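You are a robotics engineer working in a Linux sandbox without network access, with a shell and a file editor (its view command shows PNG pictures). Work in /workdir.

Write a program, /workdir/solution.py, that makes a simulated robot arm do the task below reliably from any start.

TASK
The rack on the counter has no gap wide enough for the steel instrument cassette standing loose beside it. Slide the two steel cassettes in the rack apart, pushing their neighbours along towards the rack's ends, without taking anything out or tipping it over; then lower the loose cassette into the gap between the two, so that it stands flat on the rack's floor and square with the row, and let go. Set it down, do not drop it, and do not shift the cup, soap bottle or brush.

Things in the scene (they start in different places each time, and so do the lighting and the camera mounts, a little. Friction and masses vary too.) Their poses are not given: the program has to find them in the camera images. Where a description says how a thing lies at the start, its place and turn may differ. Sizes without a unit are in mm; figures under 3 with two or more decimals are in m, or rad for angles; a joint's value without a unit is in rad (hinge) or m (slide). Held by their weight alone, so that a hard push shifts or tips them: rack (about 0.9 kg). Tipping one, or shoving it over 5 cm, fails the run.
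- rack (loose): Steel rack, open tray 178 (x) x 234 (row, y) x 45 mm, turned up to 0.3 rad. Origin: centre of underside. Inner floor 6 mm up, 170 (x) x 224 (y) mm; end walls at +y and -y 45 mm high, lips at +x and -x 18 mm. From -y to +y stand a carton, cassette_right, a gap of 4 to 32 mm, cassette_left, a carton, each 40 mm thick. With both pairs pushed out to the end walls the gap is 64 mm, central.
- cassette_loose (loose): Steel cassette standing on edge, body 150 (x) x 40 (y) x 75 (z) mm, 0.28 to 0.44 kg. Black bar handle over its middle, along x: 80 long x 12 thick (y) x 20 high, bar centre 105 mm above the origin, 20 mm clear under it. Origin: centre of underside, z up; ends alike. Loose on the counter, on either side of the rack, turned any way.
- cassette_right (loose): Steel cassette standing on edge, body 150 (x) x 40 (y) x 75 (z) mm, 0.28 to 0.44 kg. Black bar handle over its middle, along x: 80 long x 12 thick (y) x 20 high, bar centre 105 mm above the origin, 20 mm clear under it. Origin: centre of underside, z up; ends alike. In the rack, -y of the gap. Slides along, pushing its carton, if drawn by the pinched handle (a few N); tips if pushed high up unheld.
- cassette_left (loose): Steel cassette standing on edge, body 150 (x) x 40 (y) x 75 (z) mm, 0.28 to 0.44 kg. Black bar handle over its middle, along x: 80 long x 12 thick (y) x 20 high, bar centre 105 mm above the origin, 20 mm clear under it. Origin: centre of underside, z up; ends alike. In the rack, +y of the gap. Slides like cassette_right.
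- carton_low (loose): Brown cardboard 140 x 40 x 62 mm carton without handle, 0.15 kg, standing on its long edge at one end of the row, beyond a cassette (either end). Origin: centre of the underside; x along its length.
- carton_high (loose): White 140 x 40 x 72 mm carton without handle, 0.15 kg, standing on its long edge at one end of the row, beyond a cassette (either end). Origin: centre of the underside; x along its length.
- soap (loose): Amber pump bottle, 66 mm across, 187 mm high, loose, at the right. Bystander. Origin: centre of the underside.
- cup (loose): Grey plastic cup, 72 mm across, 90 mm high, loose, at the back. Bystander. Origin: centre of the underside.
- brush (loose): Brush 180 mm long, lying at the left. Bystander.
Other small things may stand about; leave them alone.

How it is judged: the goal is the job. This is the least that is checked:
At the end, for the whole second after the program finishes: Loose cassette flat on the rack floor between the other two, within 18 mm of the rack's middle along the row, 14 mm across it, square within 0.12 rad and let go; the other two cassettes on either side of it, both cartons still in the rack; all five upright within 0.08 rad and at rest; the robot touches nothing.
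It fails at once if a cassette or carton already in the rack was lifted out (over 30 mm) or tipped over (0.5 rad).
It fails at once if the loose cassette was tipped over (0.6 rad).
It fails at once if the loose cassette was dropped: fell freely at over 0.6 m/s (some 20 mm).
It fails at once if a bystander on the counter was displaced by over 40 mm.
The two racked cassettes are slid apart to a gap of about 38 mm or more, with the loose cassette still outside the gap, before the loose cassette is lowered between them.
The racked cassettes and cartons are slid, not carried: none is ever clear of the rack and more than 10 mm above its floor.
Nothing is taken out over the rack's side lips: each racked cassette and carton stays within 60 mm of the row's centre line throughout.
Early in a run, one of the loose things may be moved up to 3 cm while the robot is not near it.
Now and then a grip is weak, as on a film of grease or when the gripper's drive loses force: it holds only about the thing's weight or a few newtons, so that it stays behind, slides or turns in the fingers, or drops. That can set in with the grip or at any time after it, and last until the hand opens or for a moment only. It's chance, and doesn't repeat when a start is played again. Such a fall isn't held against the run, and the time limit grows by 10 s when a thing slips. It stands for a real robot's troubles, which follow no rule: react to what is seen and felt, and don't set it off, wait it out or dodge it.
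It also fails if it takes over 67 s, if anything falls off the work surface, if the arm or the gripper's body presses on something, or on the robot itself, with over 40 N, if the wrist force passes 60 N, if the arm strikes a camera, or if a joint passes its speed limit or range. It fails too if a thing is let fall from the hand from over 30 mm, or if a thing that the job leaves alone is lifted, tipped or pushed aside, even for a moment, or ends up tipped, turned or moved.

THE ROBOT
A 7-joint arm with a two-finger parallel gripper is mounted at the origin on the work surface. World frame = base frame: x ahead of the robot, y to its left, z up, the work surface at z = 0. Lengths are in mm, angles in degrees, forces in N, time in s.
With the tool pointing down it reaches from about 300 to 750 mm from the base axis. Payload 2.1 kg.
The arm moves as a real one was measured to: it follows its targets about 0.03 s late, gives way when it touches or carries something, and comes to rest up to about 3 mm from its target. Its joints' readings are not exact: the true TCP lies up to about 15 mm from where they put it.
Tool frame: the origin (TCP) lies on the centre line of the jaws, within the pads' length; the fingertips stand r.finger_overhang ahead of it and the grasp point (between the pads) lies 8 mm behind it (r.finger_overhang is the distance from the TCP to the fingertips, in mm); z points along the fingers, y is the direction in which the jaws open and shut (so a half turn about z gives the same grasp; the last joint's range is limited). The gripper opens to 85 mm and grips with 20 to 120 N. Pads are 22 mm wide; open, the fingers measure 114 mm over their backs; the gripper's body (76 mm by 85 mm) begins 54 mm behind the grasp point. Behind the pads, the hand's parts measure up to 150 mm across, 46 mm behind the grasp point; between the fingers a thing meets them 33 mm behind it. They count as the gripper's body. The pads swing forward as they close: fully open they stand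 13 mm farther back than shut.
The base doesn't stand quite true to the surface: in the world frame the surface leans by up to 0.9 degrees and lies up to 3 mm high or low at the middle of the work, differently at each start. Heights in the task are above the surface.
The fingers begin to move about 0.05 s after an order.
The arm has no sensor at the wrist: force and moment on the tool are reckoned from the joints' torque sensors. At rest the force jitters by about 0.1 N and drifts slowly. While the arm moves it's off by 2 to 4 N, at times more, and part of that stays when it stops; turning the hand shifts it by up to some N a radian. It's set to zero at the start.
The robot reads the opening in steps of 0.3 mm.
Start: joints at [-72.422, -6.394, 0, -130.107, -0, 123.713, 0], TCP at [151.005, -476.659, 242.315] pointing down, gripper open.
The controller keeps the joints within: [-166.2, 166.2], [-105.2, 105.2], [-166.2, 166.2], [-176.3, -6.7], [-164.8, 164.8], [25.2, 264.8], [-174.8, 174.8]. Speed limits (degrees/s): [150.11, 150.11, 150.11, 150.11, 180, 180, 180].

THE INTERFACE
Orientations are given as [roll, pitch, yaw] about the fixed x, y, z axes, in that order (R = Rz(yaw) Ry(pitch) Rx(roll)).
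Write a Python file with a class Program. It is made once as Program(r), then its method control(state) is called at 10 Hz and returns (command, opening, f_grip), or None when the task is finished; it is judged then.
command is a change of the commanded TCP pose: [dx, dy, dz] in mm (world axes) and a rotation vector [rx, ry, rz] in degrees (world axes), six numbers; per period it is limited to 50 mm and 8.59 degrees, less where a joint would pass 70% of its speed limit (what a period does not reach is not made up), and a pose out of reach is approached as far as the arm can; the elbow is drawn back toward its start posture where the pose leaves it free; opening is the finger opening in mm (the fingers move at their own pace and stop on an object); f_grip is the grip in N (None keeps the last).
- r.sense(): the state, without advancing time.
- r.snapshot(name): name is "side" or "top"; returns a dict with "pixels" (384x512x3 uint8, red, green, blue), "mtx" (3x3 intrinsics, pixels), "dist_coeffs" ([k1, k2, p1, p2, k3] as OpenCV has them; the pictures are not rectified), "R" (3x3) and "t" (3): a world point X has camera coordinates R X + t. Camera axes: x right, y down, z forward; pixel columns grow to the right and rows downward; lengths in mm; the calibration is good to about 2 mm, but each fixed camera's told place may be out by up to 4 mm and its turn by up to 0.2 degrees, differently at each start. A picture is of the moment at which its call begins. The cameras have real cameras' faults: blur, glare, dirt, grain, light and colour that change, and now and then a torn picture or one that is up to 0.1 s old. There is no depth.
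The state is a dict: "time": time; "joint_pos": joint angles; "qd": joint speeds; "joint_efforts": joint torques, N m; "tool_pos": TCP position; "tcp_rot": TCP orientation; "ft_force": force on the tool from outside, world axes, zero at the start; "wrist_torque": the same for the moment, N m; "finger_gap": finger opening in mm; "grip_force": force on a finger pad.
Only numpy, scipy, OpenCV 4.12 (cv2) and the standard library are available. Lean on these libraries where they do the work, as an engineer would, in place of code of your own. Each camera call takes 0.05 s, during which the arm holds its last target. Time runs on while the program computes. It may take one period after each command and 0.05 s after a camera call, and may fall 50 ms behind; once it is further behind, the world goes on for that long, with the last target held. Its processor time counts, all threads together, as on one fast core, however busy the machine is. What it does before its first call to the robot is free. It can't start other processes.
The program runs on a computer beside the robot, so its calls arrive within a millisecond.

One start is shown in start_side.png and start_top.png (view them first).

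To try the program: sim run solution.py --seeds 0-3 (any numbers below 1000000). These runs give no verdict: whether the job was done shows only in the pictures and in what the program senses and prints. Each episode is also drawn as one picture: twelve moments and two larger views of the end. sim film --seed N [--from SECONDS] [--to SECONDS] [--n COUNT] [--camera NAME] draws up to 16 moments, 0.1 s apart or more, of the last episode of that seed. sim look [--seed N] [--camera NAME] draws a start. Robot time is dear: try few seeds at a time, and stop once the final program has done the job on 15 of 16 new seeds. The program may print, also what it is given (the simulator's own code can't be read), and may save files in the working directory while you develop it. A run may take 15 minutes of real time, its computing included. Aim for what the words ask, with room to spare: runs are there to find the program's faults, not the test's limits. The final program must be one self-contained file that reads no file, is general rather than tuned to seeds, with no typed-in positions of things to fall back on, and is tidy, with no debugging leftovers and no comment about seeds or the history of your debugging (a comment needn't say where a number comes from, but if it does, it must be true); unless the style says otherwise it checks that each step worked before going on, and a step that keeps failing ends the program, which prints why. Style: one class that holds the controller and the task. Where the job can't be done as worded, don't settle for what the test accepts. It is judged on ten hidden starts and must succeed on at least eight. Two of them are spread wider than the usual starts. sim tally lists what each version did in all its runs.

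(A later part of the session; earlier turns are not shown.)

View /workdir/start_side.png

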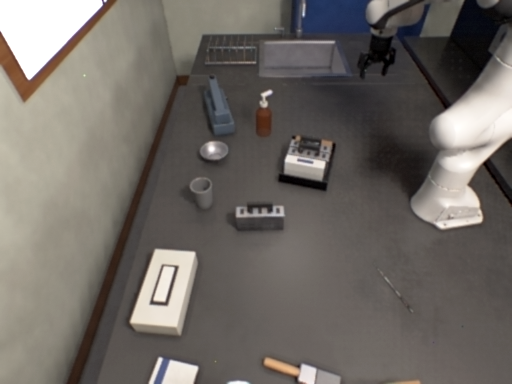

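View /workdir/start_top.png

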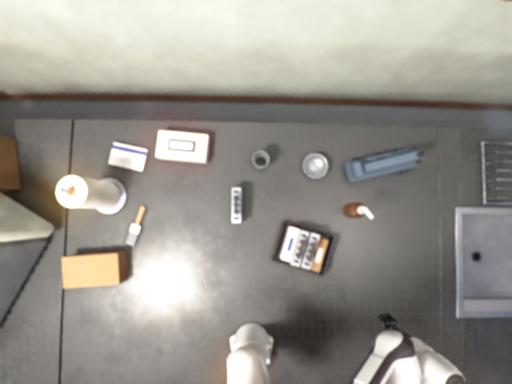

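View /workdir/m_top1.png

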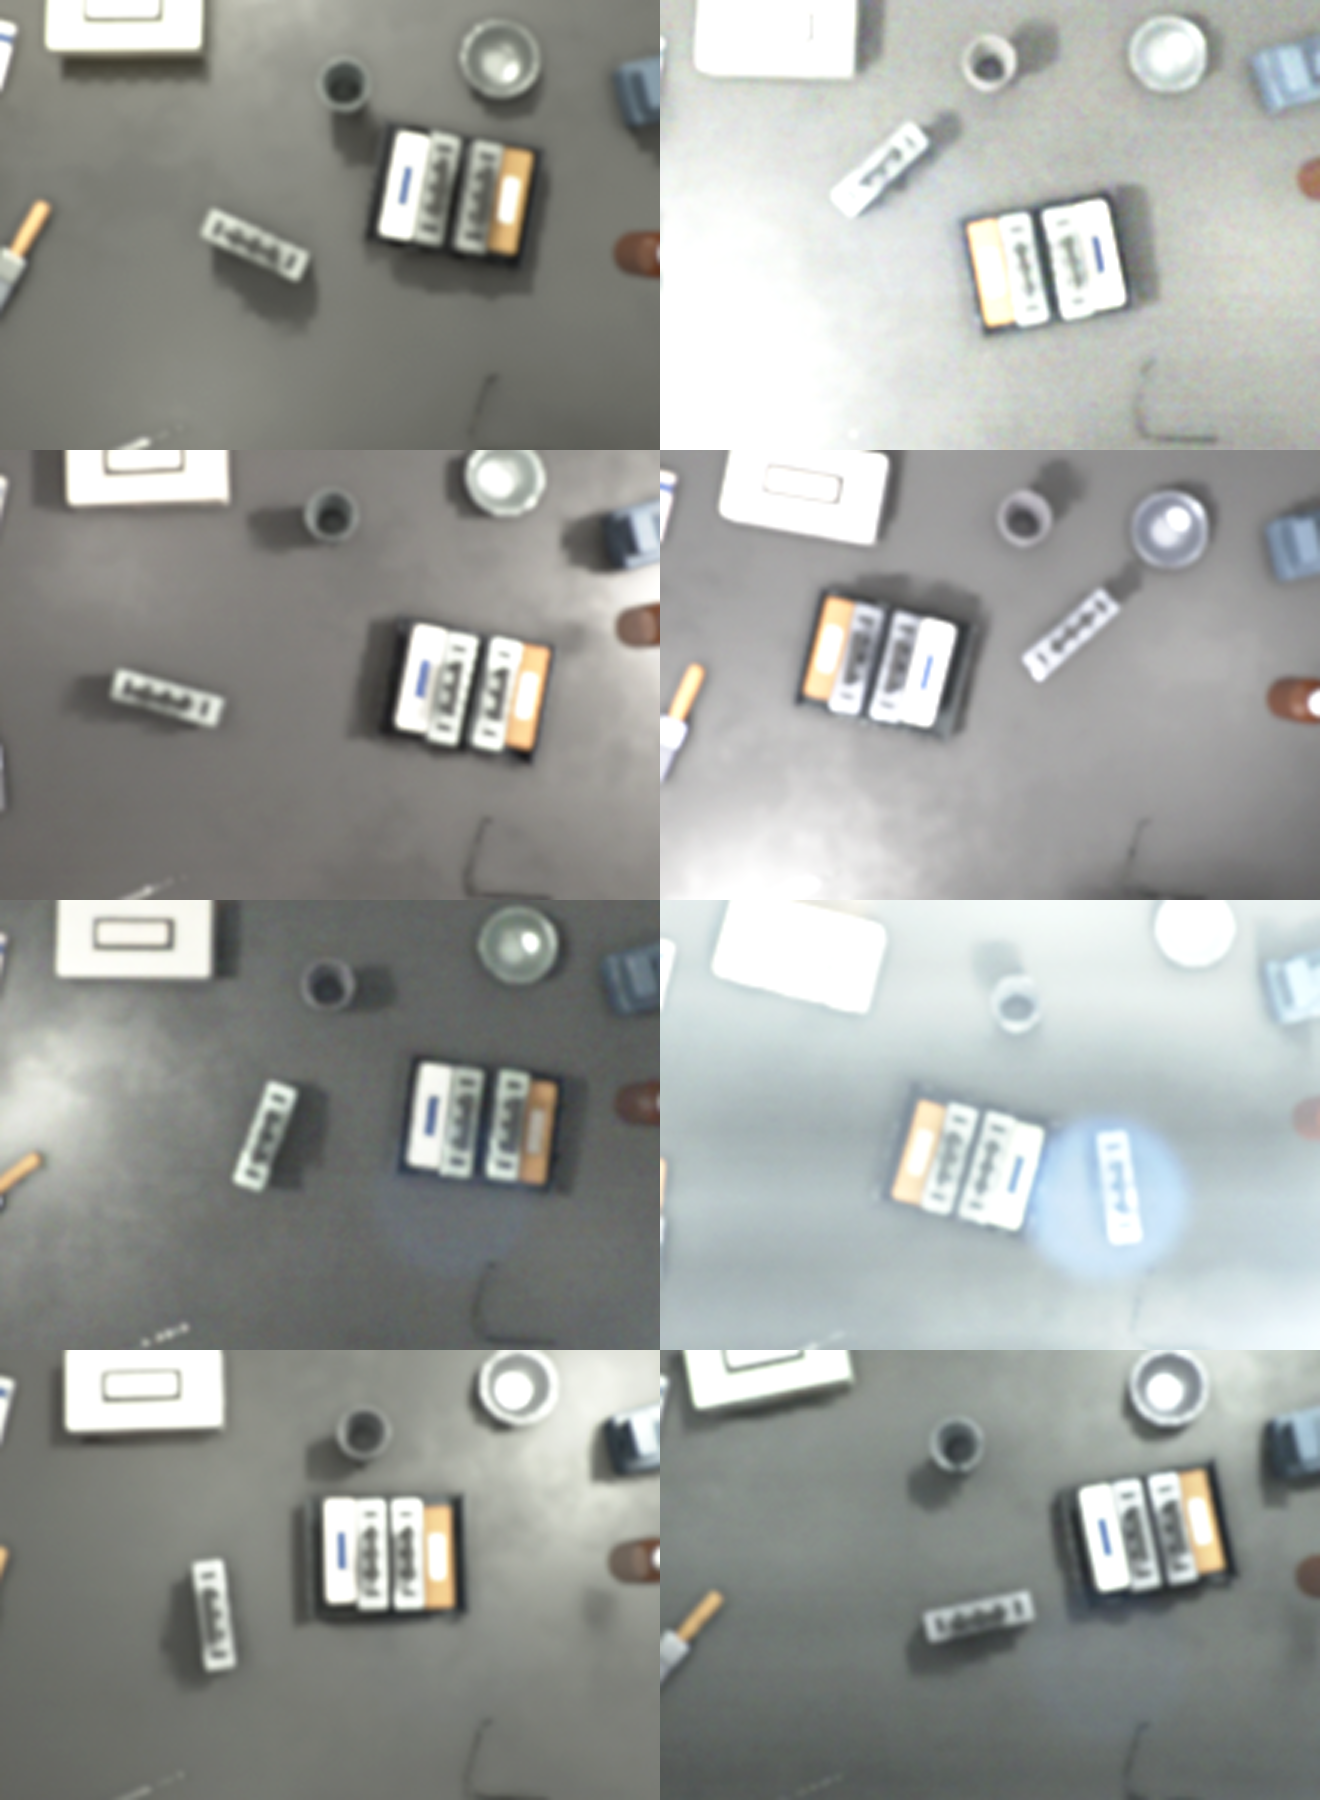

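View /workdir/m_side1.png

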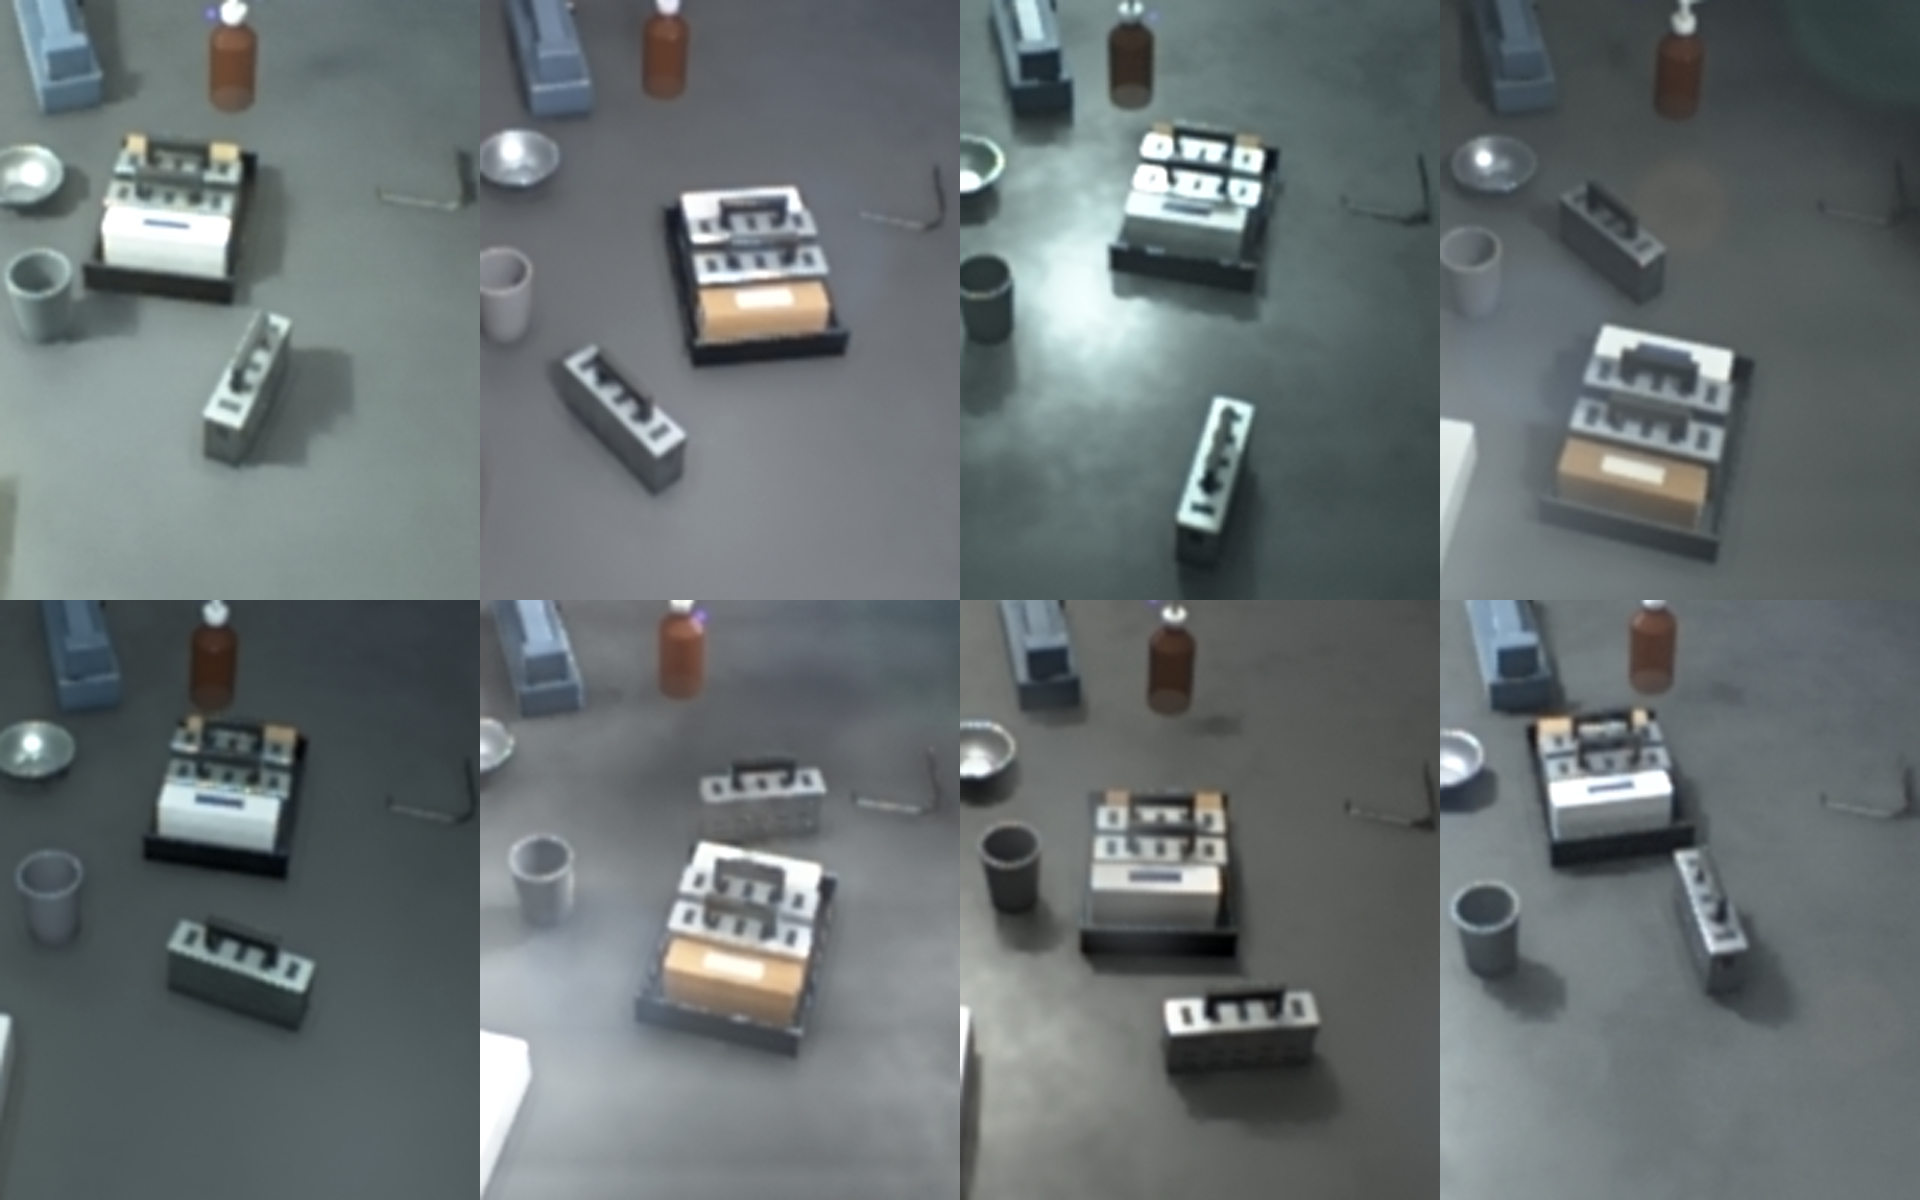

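```bash
cd /workdir; cat > ex1.py <<'E'
import numpy as np, pickle, os
from scipy.spatial.transform import Rotation as Ro
class Program:
    def __init__(s,r):
        s.r=r; s.g=s.run(); s.log=[]; s.w=85
    def control(s,st):
        s.st=st; s.log.append(st)
        return next(s.g,None)
    def go(s,p,R,w,v=350):
        p0,R0=s.p.copy(),s.R
        rv=(R*R0.inv()).as_rotvec()
        n=int(max(np.linalg.norm(p-p0)/v*15,np.degrees(np.linalg.norm(rv))/90*15,3))+1
        a0=0
        for i in range(1,n+1):
            a=(1-np.cos(np.pi*i/n))/2
            yield np.r_[(p-p0)*(a-a0),np.degrees(rv)*(a-a0)],w,60
            a0=a
        s.p=np.array(p,float);s.R=R
        for i in range(5): yield np.zeros(6),w,60
    def run(s):
        s.p=np.array([151.005,-476.659,242.315]); s.R=Ro.from_euler('xyz',[180,0,-72.422],degrees=True)
        out=[]
        def snap(): out.append((s.st,{n:[s.r.snapshot(n) for _ in range(3)] for n in('top','side')}))
        snap()
        for p,yaw,tilt,w in [([350,-100,200],-90,0,85),([400,-100,200],-90,-35,85),([400,-100,200],0,-35,85),([400,-100,200],-45,-35,85),([400,-100,200],-45,-35,0),([500,0,200],0,0,30)]:
            R=Ro.from_euler('y',tilt,degrees=True)*Ro.from_euler('xyz',[180,0,yaw],degrees=True)
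            yield from s.go(np.array(p,float),R,w)
            snap(); print(p,s.st['time'],s.st['tool_pos'],s.st['tcp_rot'],s.st['ft_force'],s.st['joint_pos'].round(0))
        pickle.dump((out,s.log),open('ex1.pkl','wb'))
E
sim run ex1.py --seeds 0; cat > v.py <<'E'
import pickle,cv2,numpy as np
def proj(c,P):
    return cv2.projectPoints(np.array(P,float).reshape(-1,3),cv2.Rodrigues(c['R'])[0],c['t'],c['mtx'],c['dist_coeffs'])[0].reshape(-1,2)
out,log=pickle.load(open('ex1.pkl','rb'))
rows=[]
for n in ('top','side'):
    T=[]
    for st,d in out[1:]:
        im=np.median([c['pixels'] for c in d[n]],0).astype(np.uint8)
        u,v=proj(d[n][0],[st['tool_pos']])[0].astype(int)
        cr=cv2.resize(im[v-50:v+40,u-45:u+45],None,fx=6,fy=6,interpolation=cv2.INTER_CUBIC)[...,::-1].copy()
        cv2.circle(cr,(45*6+3,50*6+3),3,(0,0,255),-1)
        T.append(cr)
    rows+=[np.hstack(T[:3]),np.hstack(T[3:])]
cv2.imwrite('v.png',np.vstack(rows))
E
python3 v.py
```

View /workdir/v.png

```text
seed 0: ran (12.6 s)
  peaks (forces smoothed over 0.04 s; joint_speed as a share of its limit): {'wrist_N': 1.88, 'joint_speed': 0.67}
  printed:
    [350, -100, 200] 2.7 [349.48527595 -99.74756241 200.08012556] [ 1.79951225e+02  9.77507537e-02 -9.00348318e+01] [ 1.14990475 -0.76570374 -2.1231405 ] [ -37.  -29.   21. -157.   13.  129.   64.]
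    [400, -100, 200] 4.1 [ 399.85697747 -100.27844383  199.30665374] [-1.45367778e+02  1.38761484e-01 -9.01439493e+01] [-0.20553817  0.61582388  1.05903873] [  -5.  -31.   -4. -174.   44.  176.   38.]
    [400, -100, 200] 6.4 [ 399.95807927 -100.74965182  199.18831674] [-178.99808758  -34.77961824   -2.50937433] [-4.92060124 -2.52189384 -4.18792372] [  -1.  -32.  -12. -176.   26.  178.  -37.]
    [400, -100, 200] 8.0 [ 399.22251646 -100.01555497  199.71854756] [-153.16652742  -23.07508794  -52.65396212] [-0.74471831  1.5247525  -1.93309713] [  -4.  -32.   -4. -174.   44.  176.   -4.]
    [400, -100, 200] 9.2 [ 399.22226303 -100.01599226  199.71810233] [-153.16657806  -23.07510758  -52.65394128] [-1.12707609  1.499913   -1.63381174] [  -4.  -32.   -4. -174.   44.  176.   -4.]
    [500, 0, 200] 11.0 [ 5.00271162e+02 -8.96599609e-03  1.99190931e+02] [ 1.79876858e+02 -8.03140522e-02 -2.23091732e+00] [-6.77594929 -1.82483918 -0.94693458] [ -14.   -3.   14. -133.    1.  130.    2.]
seed 0 drawn, picture: /workdir/pics/film_17_0.png
1 run
```

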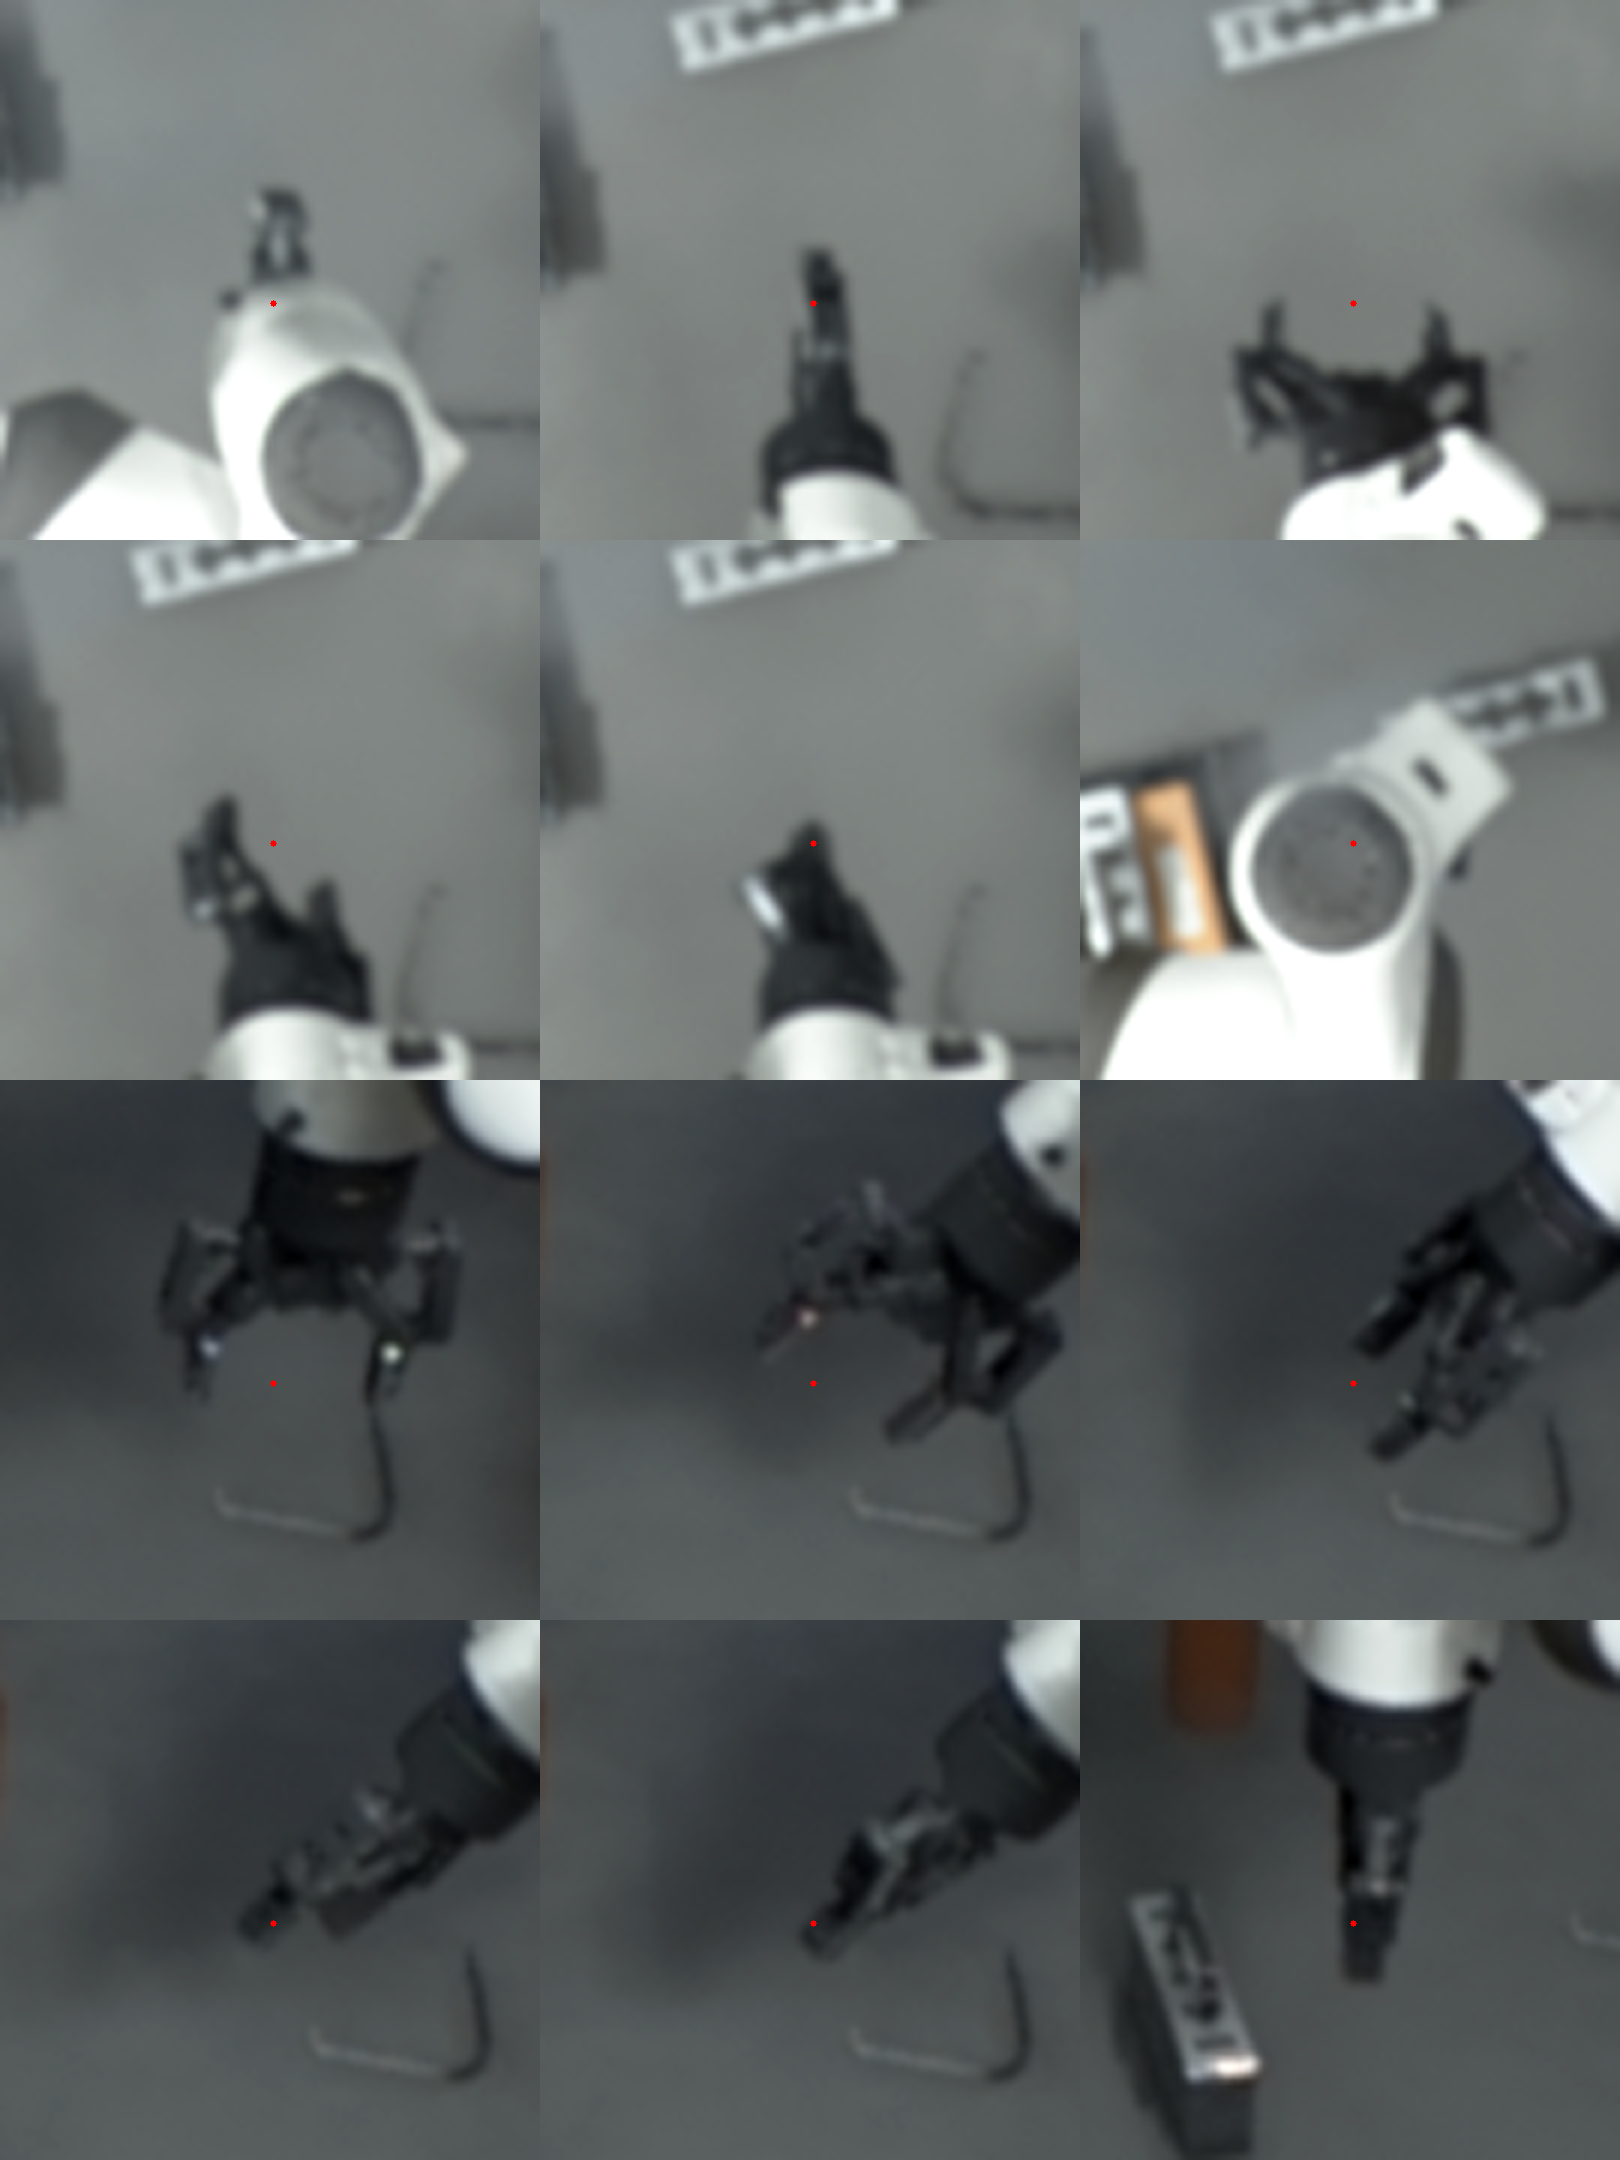

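```bash
cd /workdir; cat > head.py <<'E'
"""Open a gap in the rack and set the loose cassette into it.

Things are found by drawing box models of them and fitting the drawings to both cameras'
pictures. The arm's position error is measured by showing the hand to the top camera
(horizontally) and by touching a handle (vertically). Lengths are in mm, angles in rad.
"""
import cv2
import numpy as np
from scipy.optimize import approx_fprime, least_squares
from scipy.spatial.transform import Rotation

cv2.setNumThreads(1)

FLOOR = 6.0            # rack floor above the counter
BODY_TOP = 75.0        # cassette body, above its underside
HANDLE_TOP = 115.0
HANDLE_THICK = 12.0
FINGER_THICK = 14.5
END_STOP = 52.0        # a racked cassette's place in the row when its carton is at the wall

# Paints: groups of faces that are taken to have one colour in a picture.
(COUNTER, RACK, RACK_SIDE, SLOT, HANDLE, HANDLE_SIDE, BROWN_LABEL, BLUE_LABEL) = range(8)
STEEL_A, STEEL_B, BROWN, WHITE = 8, 11, 14, 17      # each: top, long sides, ends
PAINTS = 20
TYPICAL_RGB = np.array(
    [[110] * 3, [35] * 3, [35] * 3, [70] * 3, [50] * 3, [45] * 3, [225] * 3, [70, 90, 170]]
    + [[185] * 3, [85] * 3, [85] * 3] * 2 + [[215, 160, 105]] * 3 + [[240] * 3] * 3, np.float32)

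# The six faces of a cube, each counter-clockwise when seen from outside.
CUBE = 0.5 * np.array([
    [[-1, -1, 1], [1, -1, 1], [1, 1, 1], [-1, 1, 1]],
    [[-1, 1, -1], [1, 1, -1], [1, -1, -1], [-1, -1, -1]],
    [[-1, 1, -1], [-1, 1, 1], [1, 1, 1], [1, 1, -1]],
    [[1, -1, -1], [1, -1, 1], [-1, -1, 1], [-1, -1, -1]],
    [[1, 1, -1], [1, 1, 1], [1, -1, 1], [1, -1, -1]],
    [[-1, -1, -1], [-1, -1, 1], [-1, 1, 1], [-1, 1, -1]]])


# ------------------------------------------------------------------ shapes
# A shape is a pair (faces N x 4 x 3, paints N); later faces are drawn over earlier ones.

def turn(yaw):
    c, s = np.cos(yaw), np.sin(yaw)
    return np.array([[c, -s, 0], [s, c, 0], [0, 0, 1]])


def box(centre, size, top, side, end):
    return CUBE * size + centre, np.array([top, top, side, side, end, end])


def patch(centre, size, paint):
    return CUBE[:1] * (*size, 0) + centre, np.array([paint])


def join(*shapes):
    return tuple(np.concatenate(part) for part in zip(*shapes))


def place(shape, x, y, yaw, z=0.0):
    return shape[0] @ turn(yaw).T + (x, y, z), shape[1]


def cassette_body(steel):
    slots = [patch((x, 0, BODY_TOP), G['slot'], SLOT) for x in G['pitch'] * np.arange(-2, 3)]
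    return join(box((0, 0, BODY_TOP / 2), (150, 40, BODY_TOP), steel, steel + 1, steel + 2), *slots)


def carton(height, paint, label_size, label):
    return join(box((0, 0, height / 2), (140, 40, height), paint, paint + 1, paint + 2),
                patch((0, 0, height), label_size, label))


G = dict(slot=np.array([10., 22]), pitch=27., post=35., postw=np.array([10., 12]), bl=np.array([70., 20]), wl=np.array([60., 12]))
def build():
    global BODY_A, BODY_B, BAR, CASSETTE, BROWN_CARTON, WHITE_CARTON
    BODY_A, BODY_B = cassette_body(STEEL_A), cassette_body(STEEL_B)
    BAR = join(*[box((x, 0, 85), (*G['postw'], 20), HANDLE, HANDLE_SIDE, HANDLE_SIDE) for x in (-G['post'], G['post'])],
               box((0, 0, 105), (80, HANDLE_THICK, 20), HANDLE, HANDLE_SIDE, HANDLE_SIDE))
    CASSETTE = join(BODY_A, BAR)
    BROWN_CARTON = carton(62, BROWN, G['bl'], BROWN_LABEL)
    WHITE_CARTON = carton(72, WHITE, G['wl'], BLUE_LABEL)
build()
RACK_FLOOR = patch((0, 0, FLOOR), (178, 234), RACK)
RACK_WALLS = [(np.array(centre), box(centre, size, RACK, RACK_SIDE, RACK)) for centre, size in (
    ((87, 0, 9), (4, 234, 18)), ((-87, 0, 9), (4, 234, 18)),
    ((0, 114.5, 22.5), (178, 5, 45)), ((0, -114.5, 22.5), (178, 5, 45)))]


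def rack_shape(pose, row, brown_side, eye):
    """The rack at pose (x, y, yaw), ordered for drawing as seen from eye. Row holds the poses
    in the rack of the -y carton, the -y cassette, the +y cassette and the +y carton."""
    eye = (eye - (pose[0], pose[1], 0)) @ turn(pose[2])
    cartons = (BROWN_CARTON, WHITE_CARTON)[::-brown_side]
    things = (cartons[0], BODY_A, BODY_B, cartons[1])
    far_first = np.argsort(-abs(row[:, 1] - eye[1]))
    in_front = [(eye - centre)[:2] @ centre[:2] > 0 for centre, _ in RACK_WALLS]
    return place(join(
        RACK_FLOOR,
        *[wall for (_, wall), front in zip(RACK_WALLS, in_front) if not front],
        *[place(things[i], *row[i], FLOOR) for i in far_first],
        *[wall for (_, wall), front in zip(RACK_WALLS, in_front) if front],
        *[place(BAR, *row[i], FLOOR) for i in far_first if i in (1, 2)]), *pose)


def open_hand():
    """Outline of the fully open hand in the tool frame."""
    def link(start, end, thick, wide):
        along = np.subtract(end, start)
        faces, paints = box((0, 0, 0), (wide, np.hypot(*along), thick), *[HANDLE] * 3)
        faces = Rotation.from_euler("x", np.arctan2(along[1], along[0])).apply(faces.reshape(-1, 3))
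        return faces.reshape(-1, 4, 3) + (0, *np.add(start, end) / 2), paints

    finger = join(link((48, -2), (49, -42), 12, 22), link((46, -42), (13, -88), 12, 36),
                  link((46, -46), (72, -52), 14, 27), link((68, -50), (63, -102), 12, 22),
                  link((63, -100), (30, -97), 12, 22))
    return join(finger, place(finger, 0, 0, np.pi), box((0, 0, -108), (60, 76, 70), *[HANDLE] * 3))


HAND = open_hand()


# ------------------------------------------------------------------ pictures

def draw(corners, paints, size):
    """Picture of paint numbers from the faces' pixel corners; back faces are left out."""
    a, b = corners[:, 2] - corners[:, 0], corners[:, 3] - corners[:, 1]
    facing = a[:, 0] * b[:, 1] < a[:, 1] * b[:, 0]
    labels = np.zeros(size[::-1], np.uint8)
    for quad, paint in zip(np.rint(corners[facing] * 16).astype(np.int32), paints[facing].tolist()):
        cv2.fillConvexPoly(labels, quad, paint, cv2.LINE_8, 4)
    return labels


class View:
    """The median of a few snapshots of one camera, with its calibration."""

    def __init__(self, shots):
        self.image = np.median([shot["pixels"] for shot in shots], axis=0).astype(np.float32)
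        shot = shots[0]
        self.lens = (cv2.Rodrigues(shot["R"])[0], shot["t"], shot["mtx"], shot["dist_coeffs"])
        self.eye = -shot["R"].T @ shot["t"]

    def project(self, points):
        points = np.asarray(points, float)
        pixels = cv2.projectPoints(points.reshape(-1, 3), *self.lens)[0]
        return pixels.reshape(*points.shape[:-1], 2)


class Plan:
    """A view resampled onto the level of the cassettes' tops, over the arm's working area.
    Like the top camera's picture, it has -x running down and -y to the right."""
    CELL, CORNER, SIZE = 3.5, np.array([830.0, 500.0]), (286, 166)

    def __init__(self, view, height):
        cells = np.stack(np.meshgrid(*map(np.arange, self.SIZE)), -1)[::4, ::4]
        ground = self.to_world(cells.reshape(-1, 2))
        pixels = view.project(np.c_[ground, np.full(len(ground), height)])
        pixels = pixels.reshape(cells.shape).astype(np.float32)
        pixels = cv2.warpAffine(pixels, np.diag([4.0, 4, 0])[:2], self.SIZE,
                                borderMode=cv2.BORDER_REPLICATE)
        self.image = cv2.remap(view.image, pixels, None, cv2.INTER_LINEAR,
                               borderMode=cv2.BORDER_REPLICATE)

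    @classmethod
    def to_world(cls, cells):
        return cls.CORNER - cls.CELL * np.asarray(cells)[..., ::-1]

    @classmethod
    def template(cls, shape, size, ground=COUNTER):
        """A shape as a plan would show it, centred in a picture of the given odd size."""
        corners = 4 * (np.array(size) / 2 - shape[0][..., 1::-1] / cls.CELL) - 0.5
        labels = draw(corners, shape[1], (4 * size[0], 4 * size[1]))
        colours = TYPICAL_RGB[np.where(labels == COUNTER, ground, labels)]
        return cv2.GaussianBlur(cv2.resize(colours, size, interpolation=cv2.INTER_AREA), (0, 0), 0.9)


def match(image, template):
    """Correlation with the template centred on each pixel."""
    rows, cols = template.shape[0] // 2, template.shape[1] // 2
    return np.pad(cv2.matchTemplate(image, template, cv2.TM_CCOEFF_NORMED), ((rows,), (cols,)))


def detail(image, scale):
    """The image without its slow changes of brightness."""
    return image - cv2.GaussianBlur(image, (0, 0), scale)


def grey(image):
    return cv2.cvtColor(image, cv2.COLOR_RGB2GRAY)


class Window:
    """The part of a view around a shape, to which drawings of that shape are compared."""
    FINE = 4           # drawings are this many times finer than the picture

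    def __init__(self, view, shape, margin, blur, shift=0.0):
        self.view, self.blur = view, blur
        pixels = view.project(shape[0]).reshape(-1, 2) + shift
        limit = np.array(view.image.shape[1::-1])
        self.corner = np.clip(pixels.min(0) - margin, 0, limit - 8).astype(int)
        far = np.clip(pixels.max(0) + margin + 1, self.corner + 8, limit).astype(int)
        self.size = tuple((far - self.corner).tolist())
        seen = view.image[self.corner[1]:far[1], self.corner[0]:far[0]]
        outline = cv2.resize(self.labels(shape, shift), self.size, interpolation=cv2.INTER_NEAREST)
        disc = cv2.getStructuringElement(cv2.MORPH_ELLIPSE, (2 * margin - 1,) * 2)
        self.mask = cv2.dilate(outline, disc) > 0
        self.seen = self.filter(seen, blur - LENS_BLUR)
        self.spread = 1.0
        self.repaint(shape, shift)

    def filter(self, image, blur):
        if blur > 0:
            image = cv2.GaussianBlur(image, (0, 0), np.sqrt(self.blur ** 2 - (self.blur - blur) ** 2))
        return (image - 0.8 * cv2.blur(image, (11, 11)))[self.mask]

    def labels(self, shape, shift):
        corners = (self.view.project(shape[0]) + shift - self.corner + 0.5) * self.FINE - 0.5
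        return draw(corners, shape[1], (self.size[0] * self.FINE, self.size[1] * self.FINE))

    def repaint(self, shape, shift):
        """Choose the paints' colours that explain the picture best; returns the share explained."""
        labels = self.labels(shape, shift)
        used = np.unique(np.r_[COUNTER, shape[1]])
        cover = np.stack([cv2.resize(cv2.compare(labels, int(paint), cv2.CMP_EQ), self.size,
                                     interpolation=cv2.INTER_AREA) for paint in used], -1)
        cover = self.filter(cover.astype(np.float32) / 255, self.blur)
        mean = self.seen.mean(0) / 0.2
        seen = self.seen - 0.2 * mean
        colours = np.linalg.solve(cover.T @ cover + 0.02 * np.eye(len(used)), cover.T @ seen)
        error = cover @ colours - seen
        self.colours = np.zeros((256, 1, 3), np.float32)
        self.colours[used, 0] = colours + mean
        self.spread = max(error.std(), 1.0)
        return 1 - error.var() / max(seen.var(), 1e-6)

    def misfit(self, shape, shift):
        drawing = cv2.applyColorMap(self.labels(shape, shift), np.clip(self.colours, 0, 255).astype(np.uint8))
        drawing = cv2.resize(drawing, self.size, interpolation=cv2.INTER_AREA).astype(np.float32)
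        error = (self.filter(drawing, self.blur) - self.seen) / self.spread
        return (error @ CHANNELS).ravel()


LENS_BLUR = 0.75
CHANNELS = np.array([[1 / 3, 0.7], [1 / 3, 0], [1 / 3, -0.7]], np.float32)


def fit(views, model, start, steps, prior, stages):
    """Fit model(parameters, view number) -> (shape, pixel shift) to the views.

    Steps are the parameters' finite-difference steps, prior(parameters) gives further
    residuals, and each stage is (margin, blur, evaluations). Returns the parameters and
    the share of each view that they explain."""
    values = np.array(start, float)
    for margin, blur, evaluations in stages:
        windows = [Window(view, model(values, i)[0], margin, blur, model(values, i)[1])
                   for i, view in enumerate(views)]

        def residuals(change):
            trial = values + change * steps
            errors = np.concatenate([w.misfit(*model(trial, i)) for i, w in enumerate(windows)])
            return np.r_[errors / (1 + 0.25 * errors ** 2) ** 0.25, 4 * prior(trial)]

        values = values + steps * least_squares(
            residuals, np.zeros(len(values)), lambda at: approx_fprime(at, residuals, 1.0),
            x_scale=8.0, max_nfev=evaluations, ftol=2e-3, tr_solver="exact").x
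    WIN[:] = windows
    return values, [w.repaint(*model(values, i)) for i, w in enumerate(windows)]
WIN = []


# ------------------------------------------------------------------ finding things

PAIR_TEMPLATES = {
    (paint, side): detail(Plan.template(
        join(place(shape, 0, 20 * side, 0), place(CASSETTE, 0, -20 * side, 0)), (27, 49), RACK), 6)
    for paint, shape in ((BROWN, BROWN_CARTON), (WHITE, WHITE_CARTON)) for side in (-1, 1)}
CASSETTE_TEMPLATES = {
    yaw: detail(grey(Plan.template(place(CASSETTE, 0, 0, yaw), (51, 51))), 3)
    for yaw in np.radians(np.arange(-90, 90, 6))}


def search_row(top):
    """Rough row of cartons and cassettes: (score, middle x y yaw, gap, brown carton's side)."""
    plan = detail(Plan(top, FLOOR + 72).image, 6)
    best = (-1,)
    for degrees in range(-28, 29, 7):
        spin = cv2.getRotationMatrix2D(tuple(np.array(Plan.SIZE) / 2), -degrees, 1)
        image = cv2.warpAffine(plan, spin, Plan.SIZE, borderMode=cv2.BORDER_REFLECT)
        for brown_side in (-1, 1):
            right, left = (BROWN, WHITE)[::-brown_side]
            right, left = match(image, PAIR_TEMPLATES[right, -1]), match(image, PAIR_TEMPLATES[left, 1])
            right = cv2.dilate(right, np.ones((3, 1)))
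            for apart in range(23, 43):
                _, score, _, (col, row) = cv2.minMaxLoc(left[:, :-apart] + right[:, apart:])
                if score / 2 > best[0]:
                    middle = Plan.to_world(cv2.invertAffineTransform(spin) @ (col + apart / 2, row, 1))
                    best = (score / 2, np.r_[middle, np.radians(degrees)], apart * Plan.CELL - 80, brown_side)
    return best


class Rack:
    """The rack and the row in it, as fitted to the top and the side view."""

    def __init__(self, views):
        self.score, middle, gap, self.brown_side = search_row(views[0])
        places = np.array([-60, -20, 20, 60]) + gap / 2 * np.array([-1, -1, 1, 1])
        play = max(32 - gap / 2, 0)

        # Parameters: the row's frame (3), the rack's place in it (2), the side view's
        # calibration error in pixels (2), and the poses of the four things in it (12).
        def model(p, view):
            origin = p[:2] + turn(p[2])[:2, :2] @ p[3:5]
            row = p[7:].reshape(4, 3) - (*p[3:5], 0)
            return rack_shape((*origin, p[2]), row, self.brown_side, views[view].eye), p[5:7] * view

        def prior(p):
            row = p[7:].reshape(4, 3)
            overlap = np.minimum(np.diff(row[:, 1]) - 40, 0)
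            overhang = np.maximum(abs(row[[0, 3], 1] - p[4]) - 92, 0)
            return np.r_[(row[:, 0] - p[3]) / 5, row[:, 2] / 0.02, p[5:7] / 3, overlap, overhang]

        full = np.r_[middle, 0, 0, 0, 0, np.c_[np.zeros(4), places, np.zeros(4)].ravel()]
        steps = np.r_[1.5, 1.5, 0.015, 1.5, 1.5, 0.4, 0.4, [1.5, 1.5, 0.02] * 4]

        def refine(free, stages):
            def whole(part):
                p = full.copy()
                p[free] = part
                return p
            full[free], self.quality = fit(views, lambda part, view: model(whole(part), view),
                                           full[free], steps[free], lambda part: prior(whole(part)), stages)

        refine([0, 1, 2, 5, 6], [(6, 1.5, 4)])
        windows = [Window(view, model(full, i)[0], 10, 1.0, model(full, i)[1]) for i, view in enumerate(views)]

        def explained(along):
            p = full.copy()
            p[4] = along
            return sum(-np.log(1 - w.repaint(*model(p, i))) for i, w in enumerate(windows))

        full[4] = max(np.linspace(-play, play, int(play / 2) + 2), key=explained)
        refine(np.arange(2, 19), [(4, 1.0, 3), (4, LENS_BLUR, 3)])
        self.p = full; self.model = model
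        self.yaw = full[2]
        self.centre = np.r_[full[:2] + turn(self.yaw)[:2, :2] @ full[3:5], 0]
        self.row = full[7:].reshape(4, 3) - (*full[3:5], 0)
        self.side_shift = full[5:7]

    def to_world(self, across, along):
        return self.centre + turn(self.yaw) @ (across, along, 0)


def fit_cassette(views, pose, side_shift, height=0.0):
    """Refine a standing cassette's (x, y, yaw); also returns the share of each view explained."""
    values, quality = fit(
        views, lambda p, view: (place(CASSETTE, *p[:3], height), p[3:] * view),
        np.r_[pose, side_shift], np.array([1.5, 1.5, 0.02, 0.4, 0.4]),
        lambda p: (p[3:] - side_shift) / 0.7, [(5, 1.3, 5), (3, LENS_BLUR, 4), (3, LENS_BLUR, 3)])
    DBG[:] = [values]
    return values[:3], quality
DBG=[]


def find_loose(views, rack):
    """Pose of the cassette that stands outside the rack, and how well it fits."""
    plans = [detail(grey(Plan(view, BODY_TOP).image), 3) for view in views]
    yaws = list(CASSETTE_TEMPLATES)
    scores = np.array([sum(cv2.dilate(match(plan, template), np.ones((3, 3))) for plan in plans)
                       for template in CASSETTE_TEMPLATES.values()])
    ground = Plan.to_world(np.stack(np.meshgrid(*map(np.arange, Plan.SIZE)), -1))
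    in_rack = (abs((ground - rack.centre[:2]) @ turn(rack.yaw)[:2, :2]) < (100, 130)).all(-1)
    scores[:, in_rack] = 0
    found = []
    for _ in range(3):
        turn_index, row, col = np.unravel_index(scores.argmax(), scores.shape)
        found.append((scores.max() / 2, np.r_[ground[row, col], yaws[turn_index]]))
        scores[:, np.linalg.norm(ground - ground[row, col], axis=-1) < 60] = 0
    print('   cand', [round(float(f[0]), 2) for f in found])
    fits = [fit_cassette(views, pose, rack.side_shift) for score, pose in found if score > 0.75 * found[0][0]]
    return max(fits, key=lambda result: sum(result[1]))
E
cat > t1.py <<'E'
import os; os.environ['OPENBLAS_NUM_THREADS']='1'
import pickle,glob,time,sys
from head import *
import head
np.set_printoptions(precision=2,suppress=True,linewidth=200)
def show(v,shape,shift,c,half,k=5):
    u=(v.project([c])[0]).astype(int)-half
    im=cv2.resize(v.image[u[1]:u[1]+2*half,u[0]:u[0]+2*half].astype(np.uint8),None,fx=k,fy=k,interpolation=cv2.INTER_CUBIC)
    L=draw((v.project(shape[0])+shift-u+.5)*k-.5,shape[1],im.shape[1::-1])
    e=(L!=np.roll(L,1,0))|(L!=np.roll(L,1,1))
    im[e]=im[e]*.4+np.array([255,0,0])*.6
    return im[...,::-1]
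if __name__=='__main__':
  T=[];res=[]
  for f in sorted(glob.glob('data/g*.pkl')):
    d=pickle.load(open(f,'rb')); V=[View(d[n][:3]) for n in('top','side')]
    t=time.process_time(); R=Rack(V); t1=time.process_time()
    p,q=find_loose(V,R); t2=time.process_time(); pv=DBG[0]
    print(f,'%.2f %.2f'%(t1-t,t2-t1),'sc %.2f'%R.score,np.array(R.quality),R.centre[:2],'%.3f'%R.yaw,R.side_shift,'x',R.row[:,0],'y',R.row[:,1],np.diff(R.row[:,1]),R.row[:,2],'\n     loose',p,np.array(q),pv[3:])
    res.append((R.p,R.brown_side,pv))
    T.append(np.hstack([show(V[i],*R.model(R.p,i),R.centre+(0,0,40),48,5) for i in(0,1)]+[np.vstack([show(V[i],place(CASSETTE,*p),pv[3:]*i,(*p[:2],50),24,5) for i in (0,1)])]))
  pickle.dump(res,open('res.pkl','wb'))
  for k in range(4): cv2.imwrite(f'o{k}.png',np.vstack(T[4*k:4*k+4]))
E
python3 t1.py
```

```text
   cand [0.67, 0.42, 0.36]
data/g00.pkl 0.69 0.09 sc 0.64 [0.69 0.8 ] [454.12 205.82] 0.238 [ 2.1  -1.28] x [-8.28 -3.47 -4.2  -1.93] y [-77.64 -34.11  30.62  71.24] [43.54 64.73 40.62] [-0.   -0.01 -0.01 -0.01] 
     loose [580.24 -72.94  -1.31] [0.85 0.54] [1.55 0.06]
   cand [0.76, 0.48, 0.44]
data/g01.pkl 0.63 0.09 sc 0.77 [0.91 0.84] [ 610.92 -168.05] 0.280 [-0.53 -0.6 ] x [-5.48 -4.17  1.99 -0.53] y [-70.88 -27.39  26.85  67.65] [43.49 54.24 40.8 ] [-0.01 -0.   -0.    0.  ] 
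     loose [462.74 234.5    1.3 ] [0.7  0.85] [-0.45 -1.3 ]
   cand [0.84, 0.55, 0.45]
data/g02.pkl 0.67 0.09 sc 0.73 [0.87 0.83] [467.9 196.7] -0.236 [ 0.11 -0.01] x [ 2.49 -1.13  1.7   6.37] y [-69.32 -25.83  34.7   76.87] [43.5  60.52 42.18] [-0.01 -0.01 -0.01 -0.01] 
     loose [551.65 -96.53  -1.57] [0.74 0.84] [-0.36  0.38]
   cand [0.61, 0.41, 0.29]
data/g03.pkl 0.67 0.09 sc 0.78 [0.85 0.75] [547.24 175.02] -0.234 [-0.1   0.97] x [ 1.31 -0.24  0.79  0.64] y [-70.54 -27.74  29.76  72.3 ] [42.8  57.5  42.54] [-0.01 -0.01 -0.   -0.  ] 
     loose [ 631.04 -174.85   -0.57] [0.67 0.84] [0.34 1.8 ]
   cand [0.63, 0.4, 0.3]
data/g04.pkl 0.60 0.08 sc 0.76 [0.84 0.87] [ 520.21 -230.03] -0.116 [-0.31  0.59] x [-0.3   0.97  1.82 -0.62] y [-73.42 -29.05  31.98  76.38] [44.36 61.04 44.39] [-0.   -0.01  0.01 -0.  ] 
     loose [665.41 122.04  -0.88] [0.65 0.87] [-0.08  0.28]
   cand [0.69, 0.44, 0.39]
data/g05.pkl 0.59 0.09 sc 0.74 [0.89 0.89] [ 520.56 -191.76] 0.041 [0.08 0.71] x [ 0.85 -3.01  0.8   6.93] y [-77.35 -34.07  29.93  71.65] [43.28 64.   41.72] [ 0.    0.01 -0.   -0.01] 
     loose [455.62 196.36  -1.53] [0.73 0.73] [0.21 0.74]
   cand [0.76, 0.49, 0.4]
data/g06.pkl 0.64 0.10 sc 0.81 [0.91 0.87] [525.5   94.82] -0.074 [-0.15  0.11] x [-5.45 -2.11  4.85  0.28] y [-79.37 -36.8   33.8   75.34] [42.57 70.6  41.54] [0.   0.   0.   0.01] 
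     loose [ 653.36 -254.98    1.46] [0.84 0.75] [0.31 0.67]
   cand [0.81, 0.59, 0.43]
data/g07.pkl 0.70 0.09 sc 0.74 [0.93 0.73] [421.18 132.55] 0.182 [ 0.66 -1.29] x [-2.55 -2.33 -3.87 -6.8 ] y [-79.33 -35.96  30.64  72.54] [43.37 66.6  41.9 ] [-0.01  0.   -0.01  0.  ] 
     loose [ 578.49 -125.6     1.48] [0.84 0.87] [ 0.73 -0.42]
   cand [0.76, 0.43, 0.39]
data/g08.pkl 0.60 0.09 sc 0.75 [0.9  0.82] [ 595.92 -168.03] -0.153 [-0.21  0.78] x [ 2.57  0.62  0.83 -1.96] y [-76.36 -33.31  27.99  72.03] [43.05 61.3  44.04] [-0. -0. -0. -0.] 
     loose [517.68 110.41   1.17] [0.72 0.81] [ 0.06 -0.24]
   cand [0.65, 0.38, 0.32]
data/g09.pkl 0.58 0.08 sc 0.68 [0.8  0.81] [490.45 -79.59] 0.176 [0.98 1.77] x [-1.11 -0.61  2.87  5.21] y [-76.58 -30.36  36.51  79.87] [46.23 66.87 43.35] [-0.    0.    0.01  0.01] 
     loose [632.83 156.34  -0.83] [0.6  0.91] [1.75 1.51]
   cand [0.8, 0.55, 0.42]
data/g10.pkl 0.62 0.10 sc 0.69 [0.82 0.69] [ 524.41 -190.65] -0.177 [-0.31 -0.31] x [ 6.31  3.19 -0.8   4.09] y [-81.96 -37.11  27.26  68.88] [44.85 64.37 41.62] [-0.01 -0.01  0.   -0.01] 
     loose [514.12 231.93   1.32] [0.76 0.86] [0.59 0.03]
   cand [0.65, 0.43, 0.31]
data/g11.pkl 0.68 0.10 sc 0.74 [0.73 0.9 ] [562.66 161.75] -0.195 [1.56 1.41] x [3.92 2.4  1.58 4.5 ] y [-72.08 -27.71  32.05  74.86] [44.37 59.76 42.81] [-0.01 -0.01 -0.   -0.01] 
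     loose [ 612.31 -107.92   -0.8 ] [0.82 0.8 ] [0.65 1.38]
   cand [0.69, 0.48, 0.43]
data/g12.pkl 0.64 0.09 sc 0.72 [0.89 0.84] [ 547.35 -209.24] -0.125 [ 1.36 -0.41] x [-2.79  2.22  0.22  3.39] y [-79.08 -34.35  29.42  72.9 ] [44.73 63.76 43.48] [-0.   -0.01 -0.01 -0.01] 
     loose [534.02  97.29  -0.33] [0.77 0.86] [ 1.76 -0.39]
   cand [0.74, 0.43, 0.41]
data/g13.pkl 0.67 0.11 sc 0.83 [0.85 0.85] [497.4   41.54] -0.269 [-1.91  0.46] x [ 1.22  1.93  0.16 -3.31] y [-80.5  -37.06  19.04  61.87] [43.44 56.1  42.83] [-0.01 -0.01 -0.01 -0.  ] 
     loose [ 461.25 -175.69    0.11] [0.76 0.62] [-1.77  0.37]
   cand [0.58, 0.39, 0.39]
data/g14.pkl 0.62 0.10 sc 0.78 [0.77 0.83] [573.85 -72.37] 0.035 [0.84 0.74] x [-2.07  2.52  2.96  8.07] y [-75.94 -32.67  19.55  61.25] [43.28 52.22 41.7 ] [0.01 0.   0.   0.  ] 
     loose [488.76 167.58   0.15] [0.74 0.82] [1.29 0.1 ]
   cand [0.65, 0.43, 0.37]
data/g15.pkl 0.64 0.10 sc 0.78 [0.81 0.77] [ 611.26 -223.77] 0.223 [-0.8  -0.24] x [3.37 1.12 3.42 8.35] y [-72.57 -29.41  25.59  66.4 ] [43.16 55.   40.81] [-0.   -0.01 -0.01 -0.  ] 
     loose [491.64  16.26  -1.33] [0.71 0.78] [-1.12  0.11]
```

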